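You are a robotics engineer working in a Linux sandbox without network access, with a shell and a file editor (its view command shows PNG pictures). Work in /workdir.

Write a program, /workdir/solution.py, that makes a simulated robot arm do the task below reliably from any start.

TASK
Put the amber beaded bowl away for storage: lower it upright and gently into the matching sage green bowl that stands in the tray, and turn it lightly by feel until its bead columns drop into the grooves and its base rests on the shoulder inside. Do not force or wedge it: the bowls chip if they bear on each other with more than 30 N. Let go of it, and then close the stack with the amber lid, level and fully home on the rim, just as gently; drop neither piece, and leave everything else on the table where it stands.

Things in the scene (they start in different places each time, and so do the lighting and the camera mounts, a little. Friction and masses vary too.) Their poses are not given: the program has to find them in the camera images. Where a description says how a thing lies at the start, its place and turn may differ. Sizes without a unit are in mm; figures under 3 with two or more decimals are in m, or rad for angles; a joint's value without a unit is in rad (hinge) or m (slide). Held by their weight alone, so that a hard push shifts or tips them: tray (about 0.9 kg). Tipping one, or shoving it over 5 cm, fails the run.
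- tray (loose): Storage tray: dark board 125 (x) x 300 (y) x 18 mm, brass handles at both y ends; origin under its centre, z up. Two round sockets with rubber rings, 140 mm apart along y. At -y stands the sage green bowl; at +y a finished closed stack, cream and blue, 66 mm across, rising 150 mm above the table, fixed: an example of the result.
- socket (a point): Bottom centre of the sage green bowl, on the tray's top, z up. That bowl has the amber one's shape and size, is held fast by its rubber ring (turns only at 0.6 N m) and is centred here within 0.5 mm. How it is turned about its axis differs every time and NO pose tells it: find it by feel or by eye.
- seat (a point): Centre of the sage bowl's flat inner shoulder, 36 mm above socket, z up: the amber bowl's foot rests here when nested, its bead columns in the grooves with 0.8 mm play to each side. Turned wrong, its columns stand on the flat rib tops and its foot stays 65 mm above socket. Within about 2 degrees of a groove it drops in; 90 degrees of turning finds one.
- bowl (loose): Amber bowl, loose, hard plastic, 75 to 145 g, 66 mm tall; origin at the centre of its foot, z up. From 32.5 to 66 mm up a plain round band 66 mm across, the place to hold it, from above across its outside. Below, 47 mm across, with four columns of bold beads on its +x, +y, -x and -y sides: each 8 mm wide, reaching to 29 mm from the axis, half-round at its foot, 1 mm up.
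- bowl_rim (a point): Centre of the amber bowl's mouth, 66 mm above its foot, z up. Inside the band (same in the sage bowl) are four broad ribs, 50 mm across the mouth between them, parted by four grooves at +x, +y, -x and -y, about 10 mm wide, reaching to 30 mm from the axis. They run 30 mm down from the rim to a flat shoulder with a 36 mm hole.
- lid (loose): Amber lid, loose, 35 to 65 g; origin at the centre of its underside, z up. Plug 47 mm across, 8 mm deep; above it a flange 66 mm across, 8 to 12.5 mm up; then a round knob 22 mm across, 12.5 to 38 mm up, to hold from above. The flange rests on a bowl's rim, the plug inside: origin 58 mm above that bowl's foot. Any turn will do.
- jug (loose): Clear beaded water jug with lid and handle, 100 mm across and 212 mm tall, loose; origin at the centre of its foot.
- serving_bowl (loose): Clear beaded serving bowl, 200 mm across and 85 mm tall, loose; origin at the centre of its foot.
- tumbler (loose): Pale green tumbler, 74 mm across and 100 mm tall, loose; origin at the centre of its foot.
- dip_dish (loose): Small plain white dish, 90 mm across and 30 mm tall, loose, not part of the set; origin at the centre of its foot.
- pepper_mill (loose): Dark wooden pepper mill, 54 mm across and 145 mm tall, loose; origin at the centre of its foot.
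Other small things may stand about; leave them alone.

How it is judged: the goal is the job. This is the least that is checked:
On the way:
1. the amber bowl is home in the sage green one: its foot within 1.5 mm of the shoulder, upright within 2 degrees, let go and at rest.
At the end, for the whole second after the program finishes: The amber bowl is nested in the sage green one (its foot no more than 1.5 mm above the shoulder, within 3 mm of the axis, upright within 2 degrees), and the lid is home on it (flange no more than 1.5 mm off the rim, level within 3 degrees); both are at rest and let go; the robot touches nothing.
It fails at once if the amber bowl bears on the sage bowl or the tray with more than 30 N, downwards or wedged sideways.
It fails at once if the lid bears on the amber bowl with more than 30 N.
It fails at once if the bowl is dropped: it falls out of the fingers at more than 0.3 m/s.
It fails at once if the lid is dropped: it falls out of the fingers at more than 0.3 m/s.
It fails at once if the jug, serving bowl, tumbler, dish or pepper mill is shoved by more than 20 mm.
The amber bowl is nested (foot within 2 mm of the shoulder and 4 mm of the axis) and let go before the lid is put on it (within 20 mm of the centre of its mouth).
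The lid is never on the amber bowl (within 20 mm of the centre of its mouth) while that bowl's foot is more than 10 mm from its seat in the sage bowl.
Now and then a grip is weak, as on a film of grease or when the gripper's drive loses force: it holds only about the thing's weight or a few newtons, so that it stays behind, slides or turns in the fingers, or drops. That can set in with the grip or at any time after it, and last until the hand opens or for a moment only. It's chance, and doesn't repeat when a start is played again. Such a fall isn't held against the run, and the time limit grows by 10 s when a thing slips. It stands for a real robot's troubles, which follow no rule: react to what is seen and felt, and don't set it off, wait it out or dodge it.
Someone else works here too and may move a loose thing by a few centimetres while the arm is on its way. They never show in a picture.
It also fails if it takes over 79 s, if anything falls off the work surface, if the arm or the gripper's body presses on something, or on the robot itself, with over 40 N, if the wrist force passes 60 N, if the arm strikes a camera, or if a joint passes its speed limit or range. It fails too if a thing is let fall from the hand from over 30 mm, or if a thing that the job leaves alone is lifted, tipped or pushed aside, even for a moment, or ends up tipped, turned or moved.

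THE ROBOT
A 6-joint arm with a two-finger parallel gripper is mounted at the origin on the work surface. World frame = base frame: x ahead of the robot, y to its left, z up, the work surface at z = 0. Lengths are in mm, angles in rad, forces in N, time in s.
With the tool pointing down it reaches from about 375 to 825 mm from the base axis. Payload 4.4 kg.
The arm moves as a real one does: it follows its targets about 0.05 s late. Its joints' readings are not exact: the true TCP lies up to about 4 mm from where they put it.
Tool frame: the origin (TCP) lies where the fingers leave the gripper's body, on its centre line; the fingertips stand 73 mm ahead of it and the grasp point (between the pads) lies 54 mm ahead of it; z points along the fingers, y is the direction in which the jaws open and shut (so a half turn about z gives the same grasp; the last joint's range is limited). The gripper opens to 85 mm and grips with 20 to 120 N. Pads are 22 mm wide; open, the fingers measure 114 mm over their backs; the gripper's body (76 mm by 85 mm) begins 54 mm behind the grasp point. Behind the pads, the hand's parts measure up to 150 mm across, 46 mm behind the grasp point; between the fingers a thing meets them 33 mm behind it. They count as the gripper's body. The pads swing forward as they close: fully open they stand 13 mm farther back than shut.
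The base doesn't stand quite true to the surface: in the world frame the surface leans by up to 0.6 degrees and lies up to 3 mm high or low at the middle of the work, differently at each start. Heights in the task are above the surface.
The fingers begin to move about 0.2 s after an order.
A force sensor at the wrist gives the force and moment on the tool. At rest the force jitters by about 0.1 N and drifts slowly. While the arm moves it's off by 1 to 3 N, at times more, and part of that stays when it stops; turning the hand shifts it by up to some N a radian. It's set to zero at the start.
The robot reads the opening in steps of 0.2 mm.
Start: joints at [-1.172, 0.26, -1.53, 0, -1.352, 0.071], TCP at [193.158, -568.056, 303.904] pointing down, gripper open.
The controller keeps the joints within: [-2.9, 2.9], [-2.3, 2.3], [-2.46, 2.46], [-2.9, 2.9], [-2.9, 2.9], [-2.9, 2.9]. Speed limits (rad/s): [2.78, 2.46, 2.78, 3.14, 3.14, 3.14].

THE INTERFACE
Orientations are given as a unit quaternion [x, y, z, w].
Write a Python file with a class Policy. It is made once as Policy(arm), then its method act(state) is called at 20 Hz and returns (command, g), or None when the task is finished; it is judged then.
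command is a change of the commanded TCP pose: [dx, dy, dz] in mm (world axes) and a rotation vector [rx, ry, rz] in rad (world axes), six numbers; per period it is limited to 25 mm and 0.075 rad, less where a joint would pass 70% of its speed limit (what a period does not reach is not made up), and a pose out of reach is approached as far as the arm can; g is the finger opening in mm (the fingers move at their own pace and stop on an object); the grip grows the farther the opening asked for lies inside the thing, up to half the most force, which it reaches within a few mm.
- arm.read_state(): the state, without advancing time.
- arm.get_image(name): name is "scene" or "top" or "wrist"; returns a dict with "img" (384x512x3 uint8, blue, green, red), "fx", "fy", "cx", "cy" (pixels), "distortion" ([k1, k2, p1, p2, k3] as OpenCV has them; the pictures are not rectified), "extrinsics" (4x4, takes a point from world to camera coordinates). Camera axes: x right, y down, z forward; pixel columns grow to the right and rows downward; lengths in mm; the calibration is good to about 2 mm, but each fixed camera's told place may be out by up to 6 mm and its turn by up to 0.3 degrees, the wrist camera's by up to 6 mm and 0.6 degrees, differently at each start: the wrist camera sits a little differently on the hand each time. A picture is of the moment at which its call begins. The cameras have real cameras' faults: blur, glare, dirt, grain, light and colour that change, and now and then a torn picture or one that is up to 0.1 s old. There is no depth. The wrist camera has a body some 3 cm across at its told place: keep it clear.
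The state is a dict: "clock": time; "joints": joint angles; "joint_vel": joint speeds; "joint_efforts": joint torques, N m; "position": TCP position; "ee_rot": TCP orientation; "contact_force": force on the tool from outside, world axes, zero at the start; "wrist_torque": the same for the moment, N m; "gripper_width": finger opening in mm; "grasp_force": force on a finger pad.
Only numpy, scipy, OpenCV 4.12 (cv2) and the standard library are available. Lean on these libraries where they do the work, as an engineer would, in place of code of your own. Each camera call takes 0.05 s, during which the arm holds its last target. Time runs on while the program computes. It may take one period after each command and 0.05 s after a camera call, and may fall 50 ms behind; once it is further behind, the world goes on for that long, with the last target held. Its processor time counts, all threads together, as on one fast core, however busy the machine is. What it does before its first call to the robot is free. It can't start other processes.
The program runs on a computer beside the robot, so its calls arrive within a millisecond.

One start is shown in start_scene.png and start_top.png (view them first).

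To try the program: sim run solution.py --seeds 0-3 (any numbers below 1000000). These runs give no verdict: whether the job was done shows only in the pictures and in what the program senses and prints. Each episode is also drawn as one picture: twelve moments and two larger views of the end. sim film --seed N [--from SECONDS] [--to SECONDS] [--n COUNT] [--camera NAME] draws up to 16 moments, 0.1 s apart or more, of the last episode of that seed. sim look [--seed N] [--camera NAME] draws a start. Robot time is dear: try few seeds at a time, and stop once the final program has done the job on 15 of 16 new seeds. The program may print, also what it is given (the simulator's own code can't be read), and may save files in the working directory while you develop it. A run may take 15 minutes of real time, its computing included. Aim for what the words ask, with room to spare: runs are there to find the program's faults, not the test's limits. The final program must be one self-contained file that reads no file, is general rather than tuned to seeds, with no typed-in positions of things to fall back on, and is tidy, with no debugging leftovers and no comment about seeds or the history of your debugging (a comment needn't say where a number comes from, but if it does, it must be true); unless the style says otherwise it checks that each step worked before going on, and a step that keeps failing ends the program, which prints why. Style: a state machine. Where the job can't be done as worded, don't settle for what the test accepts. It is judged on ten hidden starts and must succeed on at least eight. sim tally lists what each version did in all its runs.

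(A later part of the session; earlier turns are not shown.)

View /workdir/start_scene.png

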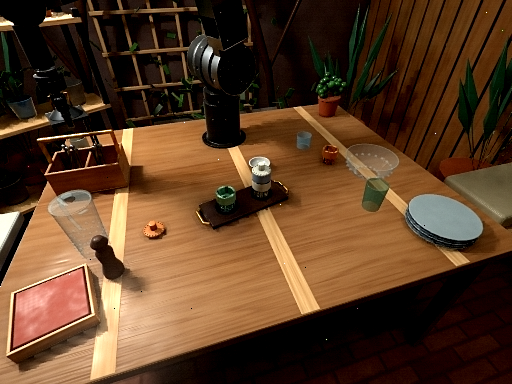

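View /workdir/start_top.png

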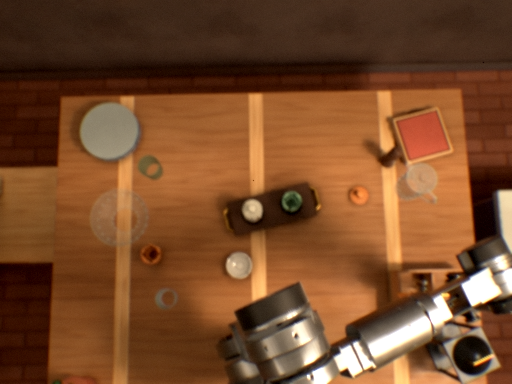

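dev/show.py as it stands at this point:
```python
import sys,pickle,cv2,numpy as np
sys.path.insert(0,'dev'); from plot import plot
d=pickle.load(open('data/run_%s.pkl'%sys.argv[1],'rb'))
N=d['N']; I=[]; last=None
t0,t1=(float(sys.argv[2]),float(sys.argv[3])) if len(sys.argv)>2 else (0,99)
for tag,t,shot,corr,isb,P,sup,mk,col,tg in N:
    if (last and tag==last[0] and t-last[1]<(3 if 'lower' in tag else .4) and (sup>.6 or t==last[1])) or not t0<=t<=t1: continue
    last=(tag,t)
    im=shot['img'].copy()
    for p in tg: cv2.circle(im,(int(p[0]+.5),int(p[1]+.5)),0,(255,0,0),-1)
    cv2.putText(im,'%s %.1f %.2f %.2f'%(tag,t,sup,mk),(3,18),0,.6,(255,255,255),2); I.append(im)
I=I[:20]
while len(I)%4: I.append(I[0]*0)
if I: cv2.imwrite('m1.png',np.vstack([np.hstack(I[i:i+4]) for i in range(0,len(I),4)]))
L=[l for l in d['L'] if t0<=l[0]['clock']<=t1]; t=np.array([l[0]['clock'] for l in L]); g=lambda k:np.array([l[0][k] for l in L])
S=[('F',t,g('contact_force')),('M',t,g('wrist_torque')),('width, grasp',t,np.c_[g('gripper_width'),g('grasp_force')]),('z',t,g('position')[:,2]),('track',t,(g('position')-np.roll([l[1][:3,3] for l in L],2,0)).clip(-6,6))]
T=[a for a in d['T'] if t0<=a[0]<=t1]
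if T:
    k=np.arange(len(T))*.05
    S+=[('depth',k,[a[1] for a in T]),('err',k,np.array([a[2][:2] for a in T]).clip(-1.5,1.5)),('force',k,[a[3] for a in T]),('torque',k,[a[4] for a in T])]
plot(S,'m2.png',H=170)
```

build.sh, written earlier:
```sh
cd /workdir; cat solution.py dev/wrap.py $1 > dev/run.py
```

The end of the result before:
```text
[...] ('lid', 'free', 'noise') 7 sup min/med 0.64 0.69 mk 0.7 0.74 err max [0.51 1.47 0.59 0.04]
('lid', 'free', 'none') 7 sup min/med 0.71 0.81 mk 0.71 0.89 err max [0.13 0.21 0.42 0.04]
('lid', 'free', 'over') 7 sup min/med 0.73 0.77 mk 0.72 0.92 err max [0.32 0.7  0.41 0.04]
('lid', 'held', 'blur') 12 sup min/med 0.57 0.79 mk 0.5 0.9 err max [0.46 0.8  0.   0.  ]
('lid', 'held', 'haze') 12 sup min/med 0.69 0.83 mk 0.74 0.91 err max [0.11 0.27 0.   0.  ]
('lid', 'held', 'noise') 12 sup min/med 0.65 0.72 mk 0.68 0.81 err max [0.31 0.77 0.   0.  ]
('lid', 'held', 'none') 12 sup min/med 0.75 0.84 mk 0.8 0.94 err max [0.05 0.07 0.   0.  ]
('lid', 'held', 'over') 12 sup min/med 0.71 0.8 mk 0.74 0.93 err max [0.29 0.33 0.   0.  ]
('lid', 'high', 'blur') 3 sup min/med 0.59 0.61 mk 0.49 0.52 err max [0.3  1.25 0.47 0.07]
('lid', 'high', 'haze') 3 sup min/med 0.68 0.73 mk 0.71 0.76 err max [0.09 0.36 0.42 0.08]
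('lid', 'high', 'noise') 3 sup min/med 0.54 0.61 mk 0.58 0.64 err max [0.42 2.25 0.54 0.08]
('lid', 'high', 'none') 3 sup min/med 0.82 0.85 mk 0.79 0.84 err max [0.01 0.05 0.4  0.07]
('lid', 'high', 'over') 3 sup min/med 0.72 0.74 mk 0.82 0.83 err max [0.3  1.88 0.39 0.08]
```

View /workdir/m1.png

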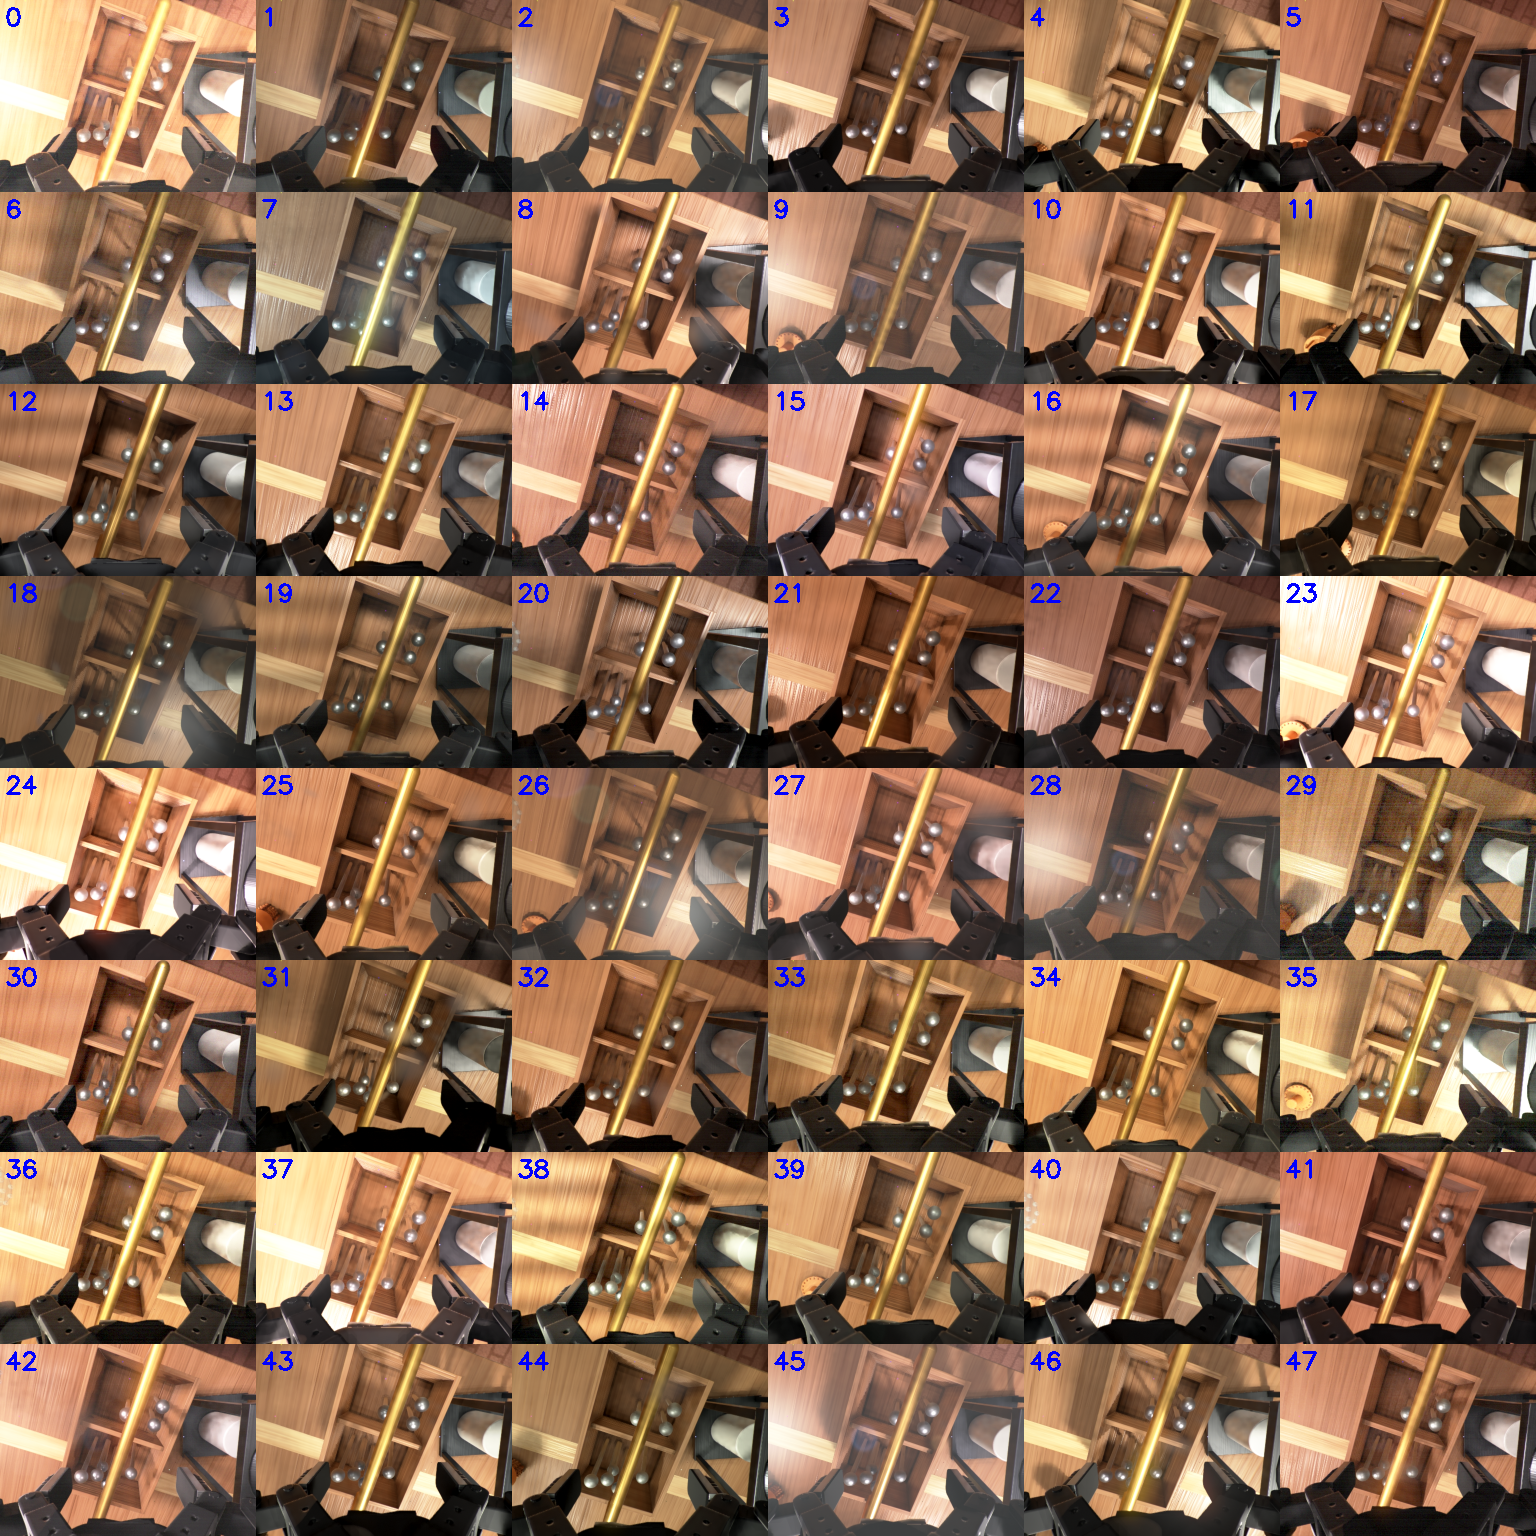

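```bash
cd /workdir; sh dev/build.sh; for s in 0 18 29 28; do sim run dev/run.py --seeds $s; done
```

```text
seed 0: ran (51.71 s, 0.61 s of it while the program computed)
  peaks (forces smoothed over 0.04 s; joint_speed as a share of its limit): {'wrist_N': 6.0, 'joint_speed': 0.45}
  printed:
       cal [-2.38 -4.14  0.47] [-0.1   0.26  0.43] [691.34 -32.41  86.18] misfit 0.10
       14.6 lift held [ 0.54  0.05 41.36] tilt [-0.04 -0.18] moved 0.46 sup 0.81 0.86
       16.9 aim held [ 0.7   0.14 41.28] tilt [0.22 0.45] moved 0.66 sup 0.78 0.73
       25.4 assess held [ 0.7   0.15 41.24] tilt [0.19 0.53] moved 0.1 sup 0.76 0.73 depth 29.91 [-0.55  0.03  3.65  0.09  0.12  0.  ]
     26.7 s  the amber bowl is home
       33.9 lift held [-0.29  0.08 80.77] tilt [0.43 0.44] moved 0.48 sup 0.79 0.90
     33.9 s  the grip on the lid is weak
       40.3 lift held [ 0.06  0.04 80.87] tilt [0.37 0.47] moved 0.65 sup 0.79 0.94
       43.3 aim held [ 0.15 -0.01 81.17] tilt [0.33 0.42] moved 0.32 sup 0.84 0.80
       49.1 assess held [-0.08  0.07 81.35] tilt [0.25 0.54] moved 0.28 sup 0.82 0.86 depth 8.83 [ 0.    0.03  4.06  0.05  0.03 -0.02]
     50.4 s  the lid is home
       dump 5 survey@0.0 calibrate@0.3 search@8.0 approach@10.2 grasp@11.8 lift@13.6 carry@14.5 lower@16.8 release@25.3 check@26.6 search@26.7 approach@29.1 grasp@30.7 lift@32.9 set_back_down@33.8 approach@36.7 grasp@37.2 lift@39.4 carry@40.2 lower@43.2 release@49.0 check@50.3
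       peaks {'lower': 6.4, 'release': 6.2}
       inside amber bowl max err [0.14 0.44] max side M 0.28
       inside lid max err [0.07 0.27] max side M 0.02
seed 0 drawn, picture: /workdir/pics/film_10_0.png
1 run
seed 18: ran (58.78 s, 0.73 s of it while the program computed)
  peaks (forces smoothed over 0.04 s; joint_speed as a share of its limit): {'wrist_N': 6.47, 'joint_speed': 0.55}; upsets: ['bowl was moved 35 mm at 11.2 s']
  printed:
       cal [-1.18 -4.8   1.86] [-0.21 -0.04 -0.07] [648.46  27.08  88.15] misfit 0.14
       16.5 lift held [ 0.41  0.05 41.8 ] tilt [-0.79 -0.07] moved 0.56 sup 0.79 0.92
       19.6 aim held [ 0.25 -0.02 42.18] tilt [-0.25  0.01] moved 0.88 sup 0.77 0.82
       21.9 assess held [ 0.26 -0.06 45.63] tilt [-0.29 -0.15] moved 3.45 sup 0.81 1.00 depth -2.45 None
     21.9 s  the amber bowl has shifted in the fingers
       24.3 aim held [ 0.29 -0.07 45.67] tilt [-0.06 -0.34] moved 0.32 sup 0.84 0.87
       33.0 assess held [ 0.27 -0.05 45.62] tilt [-0.28 -0.32] moved 0.23 sup 0.83 0.97 depth 30.47 [-0.24 -0.1   4.96  0.    0.09  0.  ]
     34.3 s  the amber bowl is home
       46.2 lift held [-0.07 -0.22 81.4 ] tilt [0.64 0.24] moved 1.18 sup 0.82 0.78
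       50.2 aim held [-0.23 -0.2  81.81] tilt [0.49 0.27] moved 0.42 sup 0.83 0.84
       56.2 assess held [-0.29 -0.18 81.64] tilt [0.03 0.16] moved 0.18 sup 0.89 0.92 depth 9.21 [-0.4   0.26  3.73  0.05  0.06 -0.  ]
     57.5 s  the lid is home
       dump 6 survey@0.0 calibrate@0.3 search@8.1 approach@10.7 grasp@13.2 lift@15.5 carry@16.4 lower@19.5 withdraw@21.8 carry@22.8 lower@24.2 release@32.9 check@34.2 search@34.3 approach@41.4 grasp@43.1 lift@45.3 carry@46.1 lower@50.1 release@56.1 check@57.4
       peaks {'lift': 6.1, 'lower': 6.9, 'release': 6.6}
       inside amber bowl max err [0.19 0.42] max side M 0.03
       inside lid max err [0.1 0.3] max side M 0.02
seed 18 drawn, picture: /workdir/pics/film_11_18.png
1 run
seed 29: ran (59.74 s, 0.59 s of it while the program computed)
  peaks (forces smoothed over 0.04 s; joint_speed as a share of its limit): {'wrist_N': 4.88, 'joint_speed': 0.46}
  printed:
       cal [-0.11 -4.45  1.24] [-0.26 -0.07  0.58] [ 667.81 -136.9    87.18] misfit 0.13
       14.7 lift held [ 1.75 -0.17 41.33] tilt [-0.7  -0.18] moved 1.59 sup 0.68 0.66
     14.7 s  the grip on the amber bowl is weak
       20.9 lift held [-0.88  0.12 42.66] tilt [-0.79  0.39] moved 1.4 sup 0.67 0.52
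     20.9 s  the grip on the amber bowl is weak
       27.1 lift held [ 0.81  0.04 41.14] tilt [-0.46  0.13] moved 0.9 sup 0.70 0.82
       29.8 aim held [ 0.74 -0.04 41.53] tilt [-0.59 -0.16] moved 0.47 sup 0.74 0.80
       38.5 assess held [ 0.7  -0.07 41.59] tilt [-0.38 -0.39] moved 0.37 sup 0.75 0.77 depth 30.87 [ 0.35  0.6   3.62  0.04 -0.05 -0.01]
     39.8 s  the amber bowl is home
       47.4 lift held [-0.47  0.27 80.76] tilt [ 0.39 -0.52] moved 0.53 sup 0.85 0.88
       51.3 aim held [-0.6   0.25 81.46] tilt [-0.07 -0.1 ] moved 0.7 sup 0.65 0.65
       57.1 assess held [-0.77  0.23 81.5 ] tilt [-0.25 -0.41] moved 0.15 sup 0.78 0.85 depth 8.76 [-0.13 -0.5   3.78 -0.17  0.12 -0.01]
     58.4 s  the lid is home
       dump 7 survey@0.0 calibrate@0.3 search@7.8 approach@10.3 grasp@11.9 lift@13.8 set_back_down@14.6 approach@17.5 grasp@18.1 lift@19.9 set_back_down@20.8 approach@23.6 grasp@24.2 lift@26.1 carry@26.9 lower@29.7 release@38.4 check@39.7 search@39.8 approach@42.6 grasp@44.3 lift@46.5 carry@47.3 lower@51.2 release@57.0 check@58.3
       peaks {}
       inside amber bowl max err [0.15 0.33] max side M 0.03
       inside lid max err [0.12 0.46] max side M 0.02
seed 29 drawn, picture: /workdir/pics/film_12_29.png
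1 run
seed 28: ran (68.17 s, 2.77 s of it while the program computed)
  peaks (forces smoothed over 0.04 s; joint_speed as a share of its limit): {'wrist_N': 31.58, 'joint_speed': 0.48}
  printed:
       cal [2.54 0.73 0.85] [-0.68 -0.14  0.12] [551.68  97.81  84.79] misfit 0.11
       15.2 lift held [-0.06 -0.27 42.56] tilt [-0.42 -0.08] moved 0.55 sup 0.84 0.87
       18.0 aim held [-0.08 -0.18 42.26] tilt [-0.29 -0.71] moved 0.88 sup 0.74 0.76
       20.4 assess held [-0.11 -0.25 49.2 ] tilt [ 0.22 -0.88] moved 6.97 sup 0.78 0.82 depth -5.98 None
     20.4 s  the amber bowl has shifted in the fingers
       22.8 aim held [-0.18 -0.26 49.27] tilt [ 0.45 -0.69] moved 0.4 sup 0.78 0.74
       31.4 assess held [-0.12 -0.26 49.18] tilt [-0.02 -0.9 ] moved 0.65 sup 0.75 0.74 depth 30.25 [-1.5   0.06  7.47 -0.07  0.2  -0.01]
     33.0 s  the amber bowl is home
       40.7 lift held [-0.38 -0.17 81.43] tilt [ 0.32 -0.  ] moved None sup 0.70 0.60
     40.7 s  the grip on the lid is weak
       47.1 lift held [ 0.09 -0.2  81.83] tilt [ 0.26 -0.03] moved 1.92 sup 0.64 0.54
       49.7 aim held [ 0.32 -0.23 81.19] tilt [ 0.6  -0.14] moved 0.66 sup 0.70 0.57
       56.1 assess held [-3.24 -0.27 89.36] tilt [0.9  0.19] moved None sup 0.49 0.61 depth 15.47 [-0.64 -0.21  5.77 -0.04  0.1   0.  ]
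     56.1 s  cannot make out the lid in the fingers
       58.6 aim held [ 0.15 -0.25 81.81] tilt [ 1.08 -0.08] moved 8.26 sup 0.70 0.59
       65.5 assess held [ 0.25 -0.29 80.97] tilt [ 0.09 -0.41] moved 0.9 sup 0.58 0.53 depth 7.19 [-0.8  -0.43  6.   -0.09  0.18 -0.01]
     66.8 s  the lid is home
       dump 8 survey@0.0 calibrate@0.3 search@8.2 approach@10.3 grasp@11.9 lift@14.2 carry@15.1 lower@17.9 withdraw@19.7 carry@21.2 lower@22.6 release@31.2 check@32.9 search@33.0 approach@35.4 grasp@37.1 lift@39.2 set_back_down@40.1 approach@43.5 grasp@44.0 lift@46.2 carry@47.0 lower@49.6 withdraw@55.1 carry@57.2 lower@58.5 release@65.0 check@66.7
       peaks {'lift': 5.9, 'lower': 8.5, 'withdraw': 8.1, 'release': 8.3, 'set_back_down': 32.8}
       inside amber bowl max err [0.24 0.38] max side M 0.03
       inside lid max err [0.11 0.21] max side M 0.02
seed 28 drawn, picture: /workdir/pics/film_13_28.png
1 run
```

```bash
cd /workdir; cat > dev/pr.py <<'E'
import pickle,numpy as np,sys
np.set_printoptions(precision=2,suppress=True,linewidth=150)
d=pickle.load(open('data/run_%s.pkl'%sys.argv[1],'rb')); a,b=map(float,sys.argv[2:4]); n=int(sys.argv[4]) if len(sys.argv)>4 else 1
for l in d['L'][::n]:
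    s=l[0]
    if a<s['clock']<b: print(round(s['clock'],2),l[3],round(l[2],2),'w',round(s['gripper_width'],1),'g',round(s['grasp_force'],1),s['contact_force'],s['position'][2].round(2),l[1][2,3].round(2))
E
python3 dev/pr.py 5 32.6 34.2 2; echo; python3 dev/pr.py 7 13.5 15 2;echo; python3 dev/pr.py 7 19.6 21.2 2; echo; python3 dev/pr.py 6 20.2 22 2; echo; python3 dev/pr.py 8 18.2 19.8 2; echo; python3 dev/pr.py 8 39.6 42.2; python3 dev/show.py 8 35 70; sim tally
```

View /workdir/m1.png

```text
32.61 grasp 21.9 w 22.4 g 0.0 [-0.9  -0.75  0.16] 97.1 96.86
32.71 grasp 21.7 w 22.3 g 0.0 [-0.96 -0.57 -0.17] 97.17 96.86
32.81 grasp 21.5 w 22.1 g 0.1 [-0.88 -0.62  0.07] 97.15 96.86
32.91 lift 21.4 w 21.9 g 2.1 [-1.04 -0.94  0.96] 97.16 96.98
33.01 lift 21.34 w 21.7 g 4.8 [-1.49 -1.17  1.68] 97.17 98.96
33.11 lift 20.19 w 21.5 g 7.6 [-0.84 -0.41 -0.51] 98.04 102.9
33.21 lift 17.7 w 21.5 g 7.6 [-0.21 -0.08 -0.63] 101.24 106.1
33.31 lift 15.21 w 21.3 g 14.1 [-0.76 -0.15 -0.36] 105.66 106.86
33.41 lift 14.06 w 20.1 g 46.8 [-0.7  -0.54 -0.11] 108.18 106.86
33.51 lift 14.0 w 19.7 g 58.6 [-1.11 -0.42 -0.28] 108.27 106.86
33.61 lift 14.0 w 21.5 g 7.4 [-0.87 -0.56 -0.28] 108.28 106.86
33.71 lift 14.0 w 21.7 g 4.6 [-0.94 -0.59 -0.34] 108.27 106.86
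33.91 set_back_down 14.0 w 21.7 g 4.5 [-0.6  -0.85  0.06] 106.91 104.95
34.01 set_back_down 14.0 w 21.7 g 3.7 [-0.76 -0.78  0.33] 105.04 103.36
34.11 set_back_down 14.0 w 21.7 g 3.5 [-1.21 -0.46  0.68] 102.67 102.24

13.55 grasp 66.5 w 67.0 g 0.1 [-0.18  0.29  0.39] 111.14 111.76
13.65 grasp 66.3 w 66.8 g 0.1 [-0.03  0.14  0.38] 110.96 111.76
13.75 lift 66.2 w 66.6 g 1.2 [ 0.25 -0.36  2.02] 110.57 111.88
13.85 lift 66.13 w 66.4 g 3.6 [ 0.26 -0.18  2.08] 110.61 113.86
13.95 lift 64.86 w 66.2 g 7.0 [ 0.05  0.35 -1.17] 111.84 117.79
14.05 lift 62.1 w 66.2 g 7.0 [ 0.22  0.69 -1.7 ] 115.31 121.0
14.15 lift 59.34 w 66.1 g 16.1 [ 0.45  0.07 -1.52] 119.76 121.76
14.25 lift 58.07 w 64.8 g 66.2 [ 0.26  0.16 -0.93] 122.21 121.76
14.35 lift 58.0 w 64.8 g 66.2 [-0.24  0.17 -1.24] 122.31 121.76
14.45 lift 58.0 w 65.1 g 22.9 [-0.26  0.25 -1.12] 122.31 121.76
14.55 lift 58.0 w 65.3 g 14.8 [-0.33  0.18 -1.76] 122.65 121.76
14.75 set_back_down 58.0 w 65.3 g 14.6 [ 0.1   0.19 -0.71] 123.01 119.76
14.85 set_back_down 58.0 w 65.3 g 14.6 [-0.05 -0.12 -0.8 ] 121.09 117.76
14.95 set_back_down 58.0 w 65.3 g 14.6 [-1.02  0.58 -1.29] 118.39 116.16

19.65 grasp 66.7 w 67.0 g 0.1 [0.26 0.33 0.46] 111.64 112.28
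19.75 grasp 66.5 w 67.0 g 0.1 [0.09 0.04 0.43] 111.64 112.28
19.85 grasp 66.3 w 66.8 g 0.1 [0.24 0.26 0.49] 111.64 112.28
19.95 lift 66.2 w 66.6 g 1.3 [0.11 0.3  2.35] 111.66 112.39
20.05 lift 66.13 w 66.4 g 3.8 [-0.45  0.62  4.53] 111.68 114.38
20.15 lift 64.86 w 66.2 g 7.2 [-0.51  0.28 -1.02] 112.72 118.31
20.25 lift 62.1 w 66.2 g 7.2 [-0.05  0.04 -0.76] 116.09 121.51
20.35 lift 59.34 w 66.1 g 16.2 [-0.11  0.05 -1.  ] 120.64 122.28
20.45 lift 58.07 w 64.8 g 65.7 [ 0.17 -0.42 -0.45] 123.26 122.28
20.55 lift 58.0 w 64.8 g 66.2 [-0.14  0.21 -0.98] 123.39 122.28
20.65 lift 58.0 w 65.0 g 36.1 [-0.12  0.11 -0.84] 123.38 122.28
20.75 lift 58.0 w 65.1 g 24.6 [-0.17  0.13 -1.04] 123.38 122.28
20.95 set_back_down 58.0 w 65.1 g 24.4 [ 0.26  0.03 -0.58] 122.45 120.33
21.05 set_back_down 58.0 w 65.1 g 24.4 [ 0.07  0.32 -0.74] 120.54 118.69
21.15 set_back_down 58.0 w 65.1 g 24.4 [-0.36 -0.   -1.01] 118.01 117.55

20.22 lower 58.0 w 64.4 g 66.4 [-0.32 -0.55 -1.05] 219.31 217.49
20.37 lower 58.0 w 64.4 g 66.4 [-0.34 -0.01 -1.57] 216.76 216.19
20.47 lower 58.0 w 64.4 g 66.4 [-0.42 -0.4  -1.37] 216.1 214.89
20.57 lower 58.0 w 64.4 g 66.4 [ 0.45  0.13 -1.13] 214.49 213.59
20.67 lower 58.0 w 64.4 g 66.4 [-0.28 -0.07 -2.14] 212.44 212.29
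20.77 lower 58.0 w 64.4 g 66.4 [ 0.63  0.02 -1.41] 211.0 210.99
20.92 lower 58.0 w 65.3 g 12.7 [-0.1  -0.06 -0.86] 209.99 209.04
21.02 lower 58.0 w 64.2 g 70.6 [-0.12 -0.26 -1.56] 209.41 207.74
21.12 lower 58.0 w 64.2 g 70.6 [ 0.1  -0.34 -1.59] 208.59 206.45
21.22 lower 58.0 w 64.2 g 70.6 [-0.23 -0.26 -1.58] 208.05 205.19
21.32 lower 58.0 w 64.2 g 70.6 [-0.39  0.36 -0.8 ] 207.3 203.98
21.42 lower 58.0 w 64.2 g 70.6 [ 0.1  -0.49 -1.2 ] 206.25 202.31
21.57 lower 58.0 w 64.2 g 70.6 [ 0.21 -0.57 -1.09] 204.86 200.8
21.72 lower 58.0 w 64.2 g 70.7 [-0.45 -0.24 -1.8 ] 202.71 203.88
21.82 withdraw 58.0 w 64.2 g 70.7 [ 0.19 -0.41 -1.13] 202.46 203.93

18.25 lower 58.0 w 64.6 g 66.6 [ 0.12  0.1  -1.03] 222.42 220.74
18.35 lower 58.0 w 64.6 g 66.6 [-0.16  0.24 -1.14] 221.88 219.44
18.45 lower 58.0 w 64.6 g 66.6 [-0.33  0.03 -1.47] 220.9 218.14
18.55 lower 58.0 w 65.3 g 15.7 [-0.09  0.47 -1.27] 219.25 216.84
18.65 lower 58.0 w 65.3 g 10.3 [ 0.42  0.56 -0.87] 217.1 214.89
18.8 lower 58.0 w 64.0 g 70.7 [-1.31 -0.16 -1.6 ] 213.84 213.59
18.9 lower 58.0 w 64.0 g 70.7 [ 0.23 -1.16 -1.82] 213.17 212.29
19.0 lower 58.0 w 64.0 g 70.7 [ 0.42 -0.43 -1.52] 211.51 210.99
19.1 lower 58.0 w 64.0 g 70.7 [ 0.22 -0.01 -1.01] 209.43 209.69
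19.2 lower 58.0 w 64.0 g 70.7 [ 0.15  0.02 -1.  ] 208.13 208.39
19.35 lower 58.0 w 64.0 g 70.7 [-0.   -0.21 -1.54] 207.45 206.44
19.45 lower 58.0 w 64.0 g 70.7 [ 0.13  0.03 -1.74] 206.99 204.49
19.6 lower 58.0 w 64.0 g 70.7 [-0.17 -0.06 -1.52] 206.11 206.58
19.7 withdraw 58.0 w 64.0 g 70.7 [-0.03 -0.03 -1.3 ] 206.13 206.63

39.62 lift 15.22 w 21.3 g 13.0 [0.2  0.09 0.27] 103.09 104.34
39.67 lift 14.43 w 20.8 g 26.2 [-0.6  -0.25 -0.23] 104.75 104.34
39.72 lift 14.06 w 20.1 g 46.7 [-0.07  0.31  0.07] 105.6 104.34
39.77 lift 14.0 w 19.7 g 58.6 [-0.29 -0.05 -0.51] 105.68 104.34
39.82 lift 14.0 w 19.7 g 58.6 [ 0.14 -0.05 -0.34] 105.68 104.34
39.87 lift 14.0 w 19.7 g 58.6 [ 0.04  0.09 -0.26] 105.68 104.34
39.92 lift 14.0 w 19.7 g 58.6 [ 0.12  0.03 -0.01] 105.68 104.34
39.97 lift 14.0 w 19.7 g 58.6 [ 0.08  0.17 -0.37] 105.64 104.34
40.02 lift 14.0 w 19.7 g 58.6 [ 0.37 -0.05 -0.43] 105.45 104.34
40.07 set_back_down 14.0 w 19.7 g 58.6 [ 0.33 -0.18 -0.12] 105.08 103.49
40.77 set_back_down 14.0 w 19.7 g 58.6 [-0.31 -0.1  -0.2 ] 104.19 102.65
40.82 set_back_down 14.0 w 19.7 g 58.6 [ 0.15  0.28 -0.23] 103.99 101.83
40.87 set_back_down 14.0 w 19.7 g 58.6 [0.22 0.07 0.07] 103.5 101.06
40.92 set_back_down 14.0 w 19.7 g 58.6 [0.12 0.31 0.17] 102.72 100.36
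40.97 set_back_down 14.0 w 19.7 g 58.6 [-0.72 -0.17 -0.39] 101.79 99.76
41.02 set_back_down 14.0 w 19.7 g 58.6 [-0.08 -0.02 -0.18] 100.83 99.25
41.07 set_back_down 14.0 w 19.7 g 58.6 [-0.03  0.34 -0.53] 99.95 98.84
41.12 set_back_down 14.0 w 19.7 g 58.6 [-0.29 -0.18 -0.25] 99.25 98.49
41.17 set_back_down 14.0 w 19.7 g 58.6 [-0.17 -0.14 -0.49] 98.77 98.19
41.22 set_back_down 14.0 w 19.7 g 58.6 [-0.22 -0.06 -0.32] 98.49 97.92
41.27 set_back_down 14.0 w 19.7 g 58.6 [0.17 0.07 0.1 ] 98.4 97.65
41.32 set_back_down 14.0 w 19.7 g 58.6 [ 0.01 -0.07 -0.29] 98.39 97.39
41.37 set_back_down 14.0 w 19.7 g 58.6 [-0.16  0.05 -0.2 ] 98.4 97.13
41.42 set_back_down 14.0 w 19.7 g 58.6 [ 0.14  0.05 -0.53] 98.39 96.87
41.47 set_back_down 14.0 w 19.7 g 58.6 [ 0.12 -0.18 -0.2 ] 98.37 96.61
41.52 set_back_down 14.0 w 19.7 g 58.6 [ 0.21 -0.26 -0.02] 98.23 96.36
41.57 set_back_down 14.0 w 19.7 g 58.6 [-0.06  0.15 -0.25] 97.95 96.11
41.62 set_back_down 14.0 w 19.7 g 58.6 [-0.06 -0.2  -0.16] 97.59 95.86
41.67 set_back_down 14.0 w 19.7 g 58.6 [ 0.05 -0.19 -0.14] 97.18 95.61
41.72 set_back_down 14.0 w 19.7 g 58.6 [-0.12 -0.14 -0.28] 96.81 95.36
41.77 set_back_down 14.0 w 19.7 g 58.6 [ 0.09 -0.11 -0.31] 96.48 95.11
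41.82 set_back_down 14.0 w 19.7 g 58.6 [ 0.01 -0.03 -0.21] 96.2 94.86
41.87 set_back_down 14.0 w 19.7 g 58.6 [-0.02 -0.14 -0.34] 95.96 94.61
41.92 set_back_down 14.0 w 19.7 g 58.6 [-0.21 -0.06  0.01] 95.77 94.36
41.97 set_back_down 14.0 w 19.7 g 58.6 [ 0.23  0.06 -0.26] 95.49 94.11
42.02 set_back_down 14.0 w 19.7 g 58.6 [ 0.01 -0.05 -0.19] 94.99 93.86
42.07 set_back_down 52 w 19.7 g 62.0 [-1.48  1.8  32.73] 94.73 95.03
42.12 set_back_down 52 w 19.7 g 62.0 [-1.95  1.02 31.78] 94.69 95.03
42.17 set_back_down 52 w 19.7 g 62.0 [-2.28  1.27 31.65] 94.69 95.03
version 1, dev/probe0.py: 1 runs, on seeds 0; peak wrist force 0 N, highest fall 0 mm, largest shift of a thing to be left alone 0 mm
version 2, dev/probe1.py: 2 runs, on seeds 1-2; peak wrist force 73 N, highest fall 0 mm, largest shift of a thing to be left alone 0 mm
version 3, dev/probe2.py: 1 runs, on seeds 1; peak wrist force 1 N, highest fall 0 mm, largest shift of a thing to be left alone 0 mm
version 4, dev/run.py: 1 runs, on seeds 1; peak wrist force 34 N, highest fall 0 mm, largest shift of a thing to be left alone 0 mm
version 5, dev/run.py: 1 runs, on seeds 2; peak wrist force 26 N, highest fall 0 mm, largest shift of a thing to be left alone 0 mm
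version 6, dev/run.py: 3 runs, on seeds 3-5; peak wrist force 17 N, highest fall 0 mm, largest shift of a thing to be left alone 0 mm
version 7, dev/run.py: 4 runs, on seeds 0,18,28-29; peak wrist force 32 N, highest fall 0 mm, largest shift of a thing to be left alone 0 mm
The program as it stands hasn't run.
```

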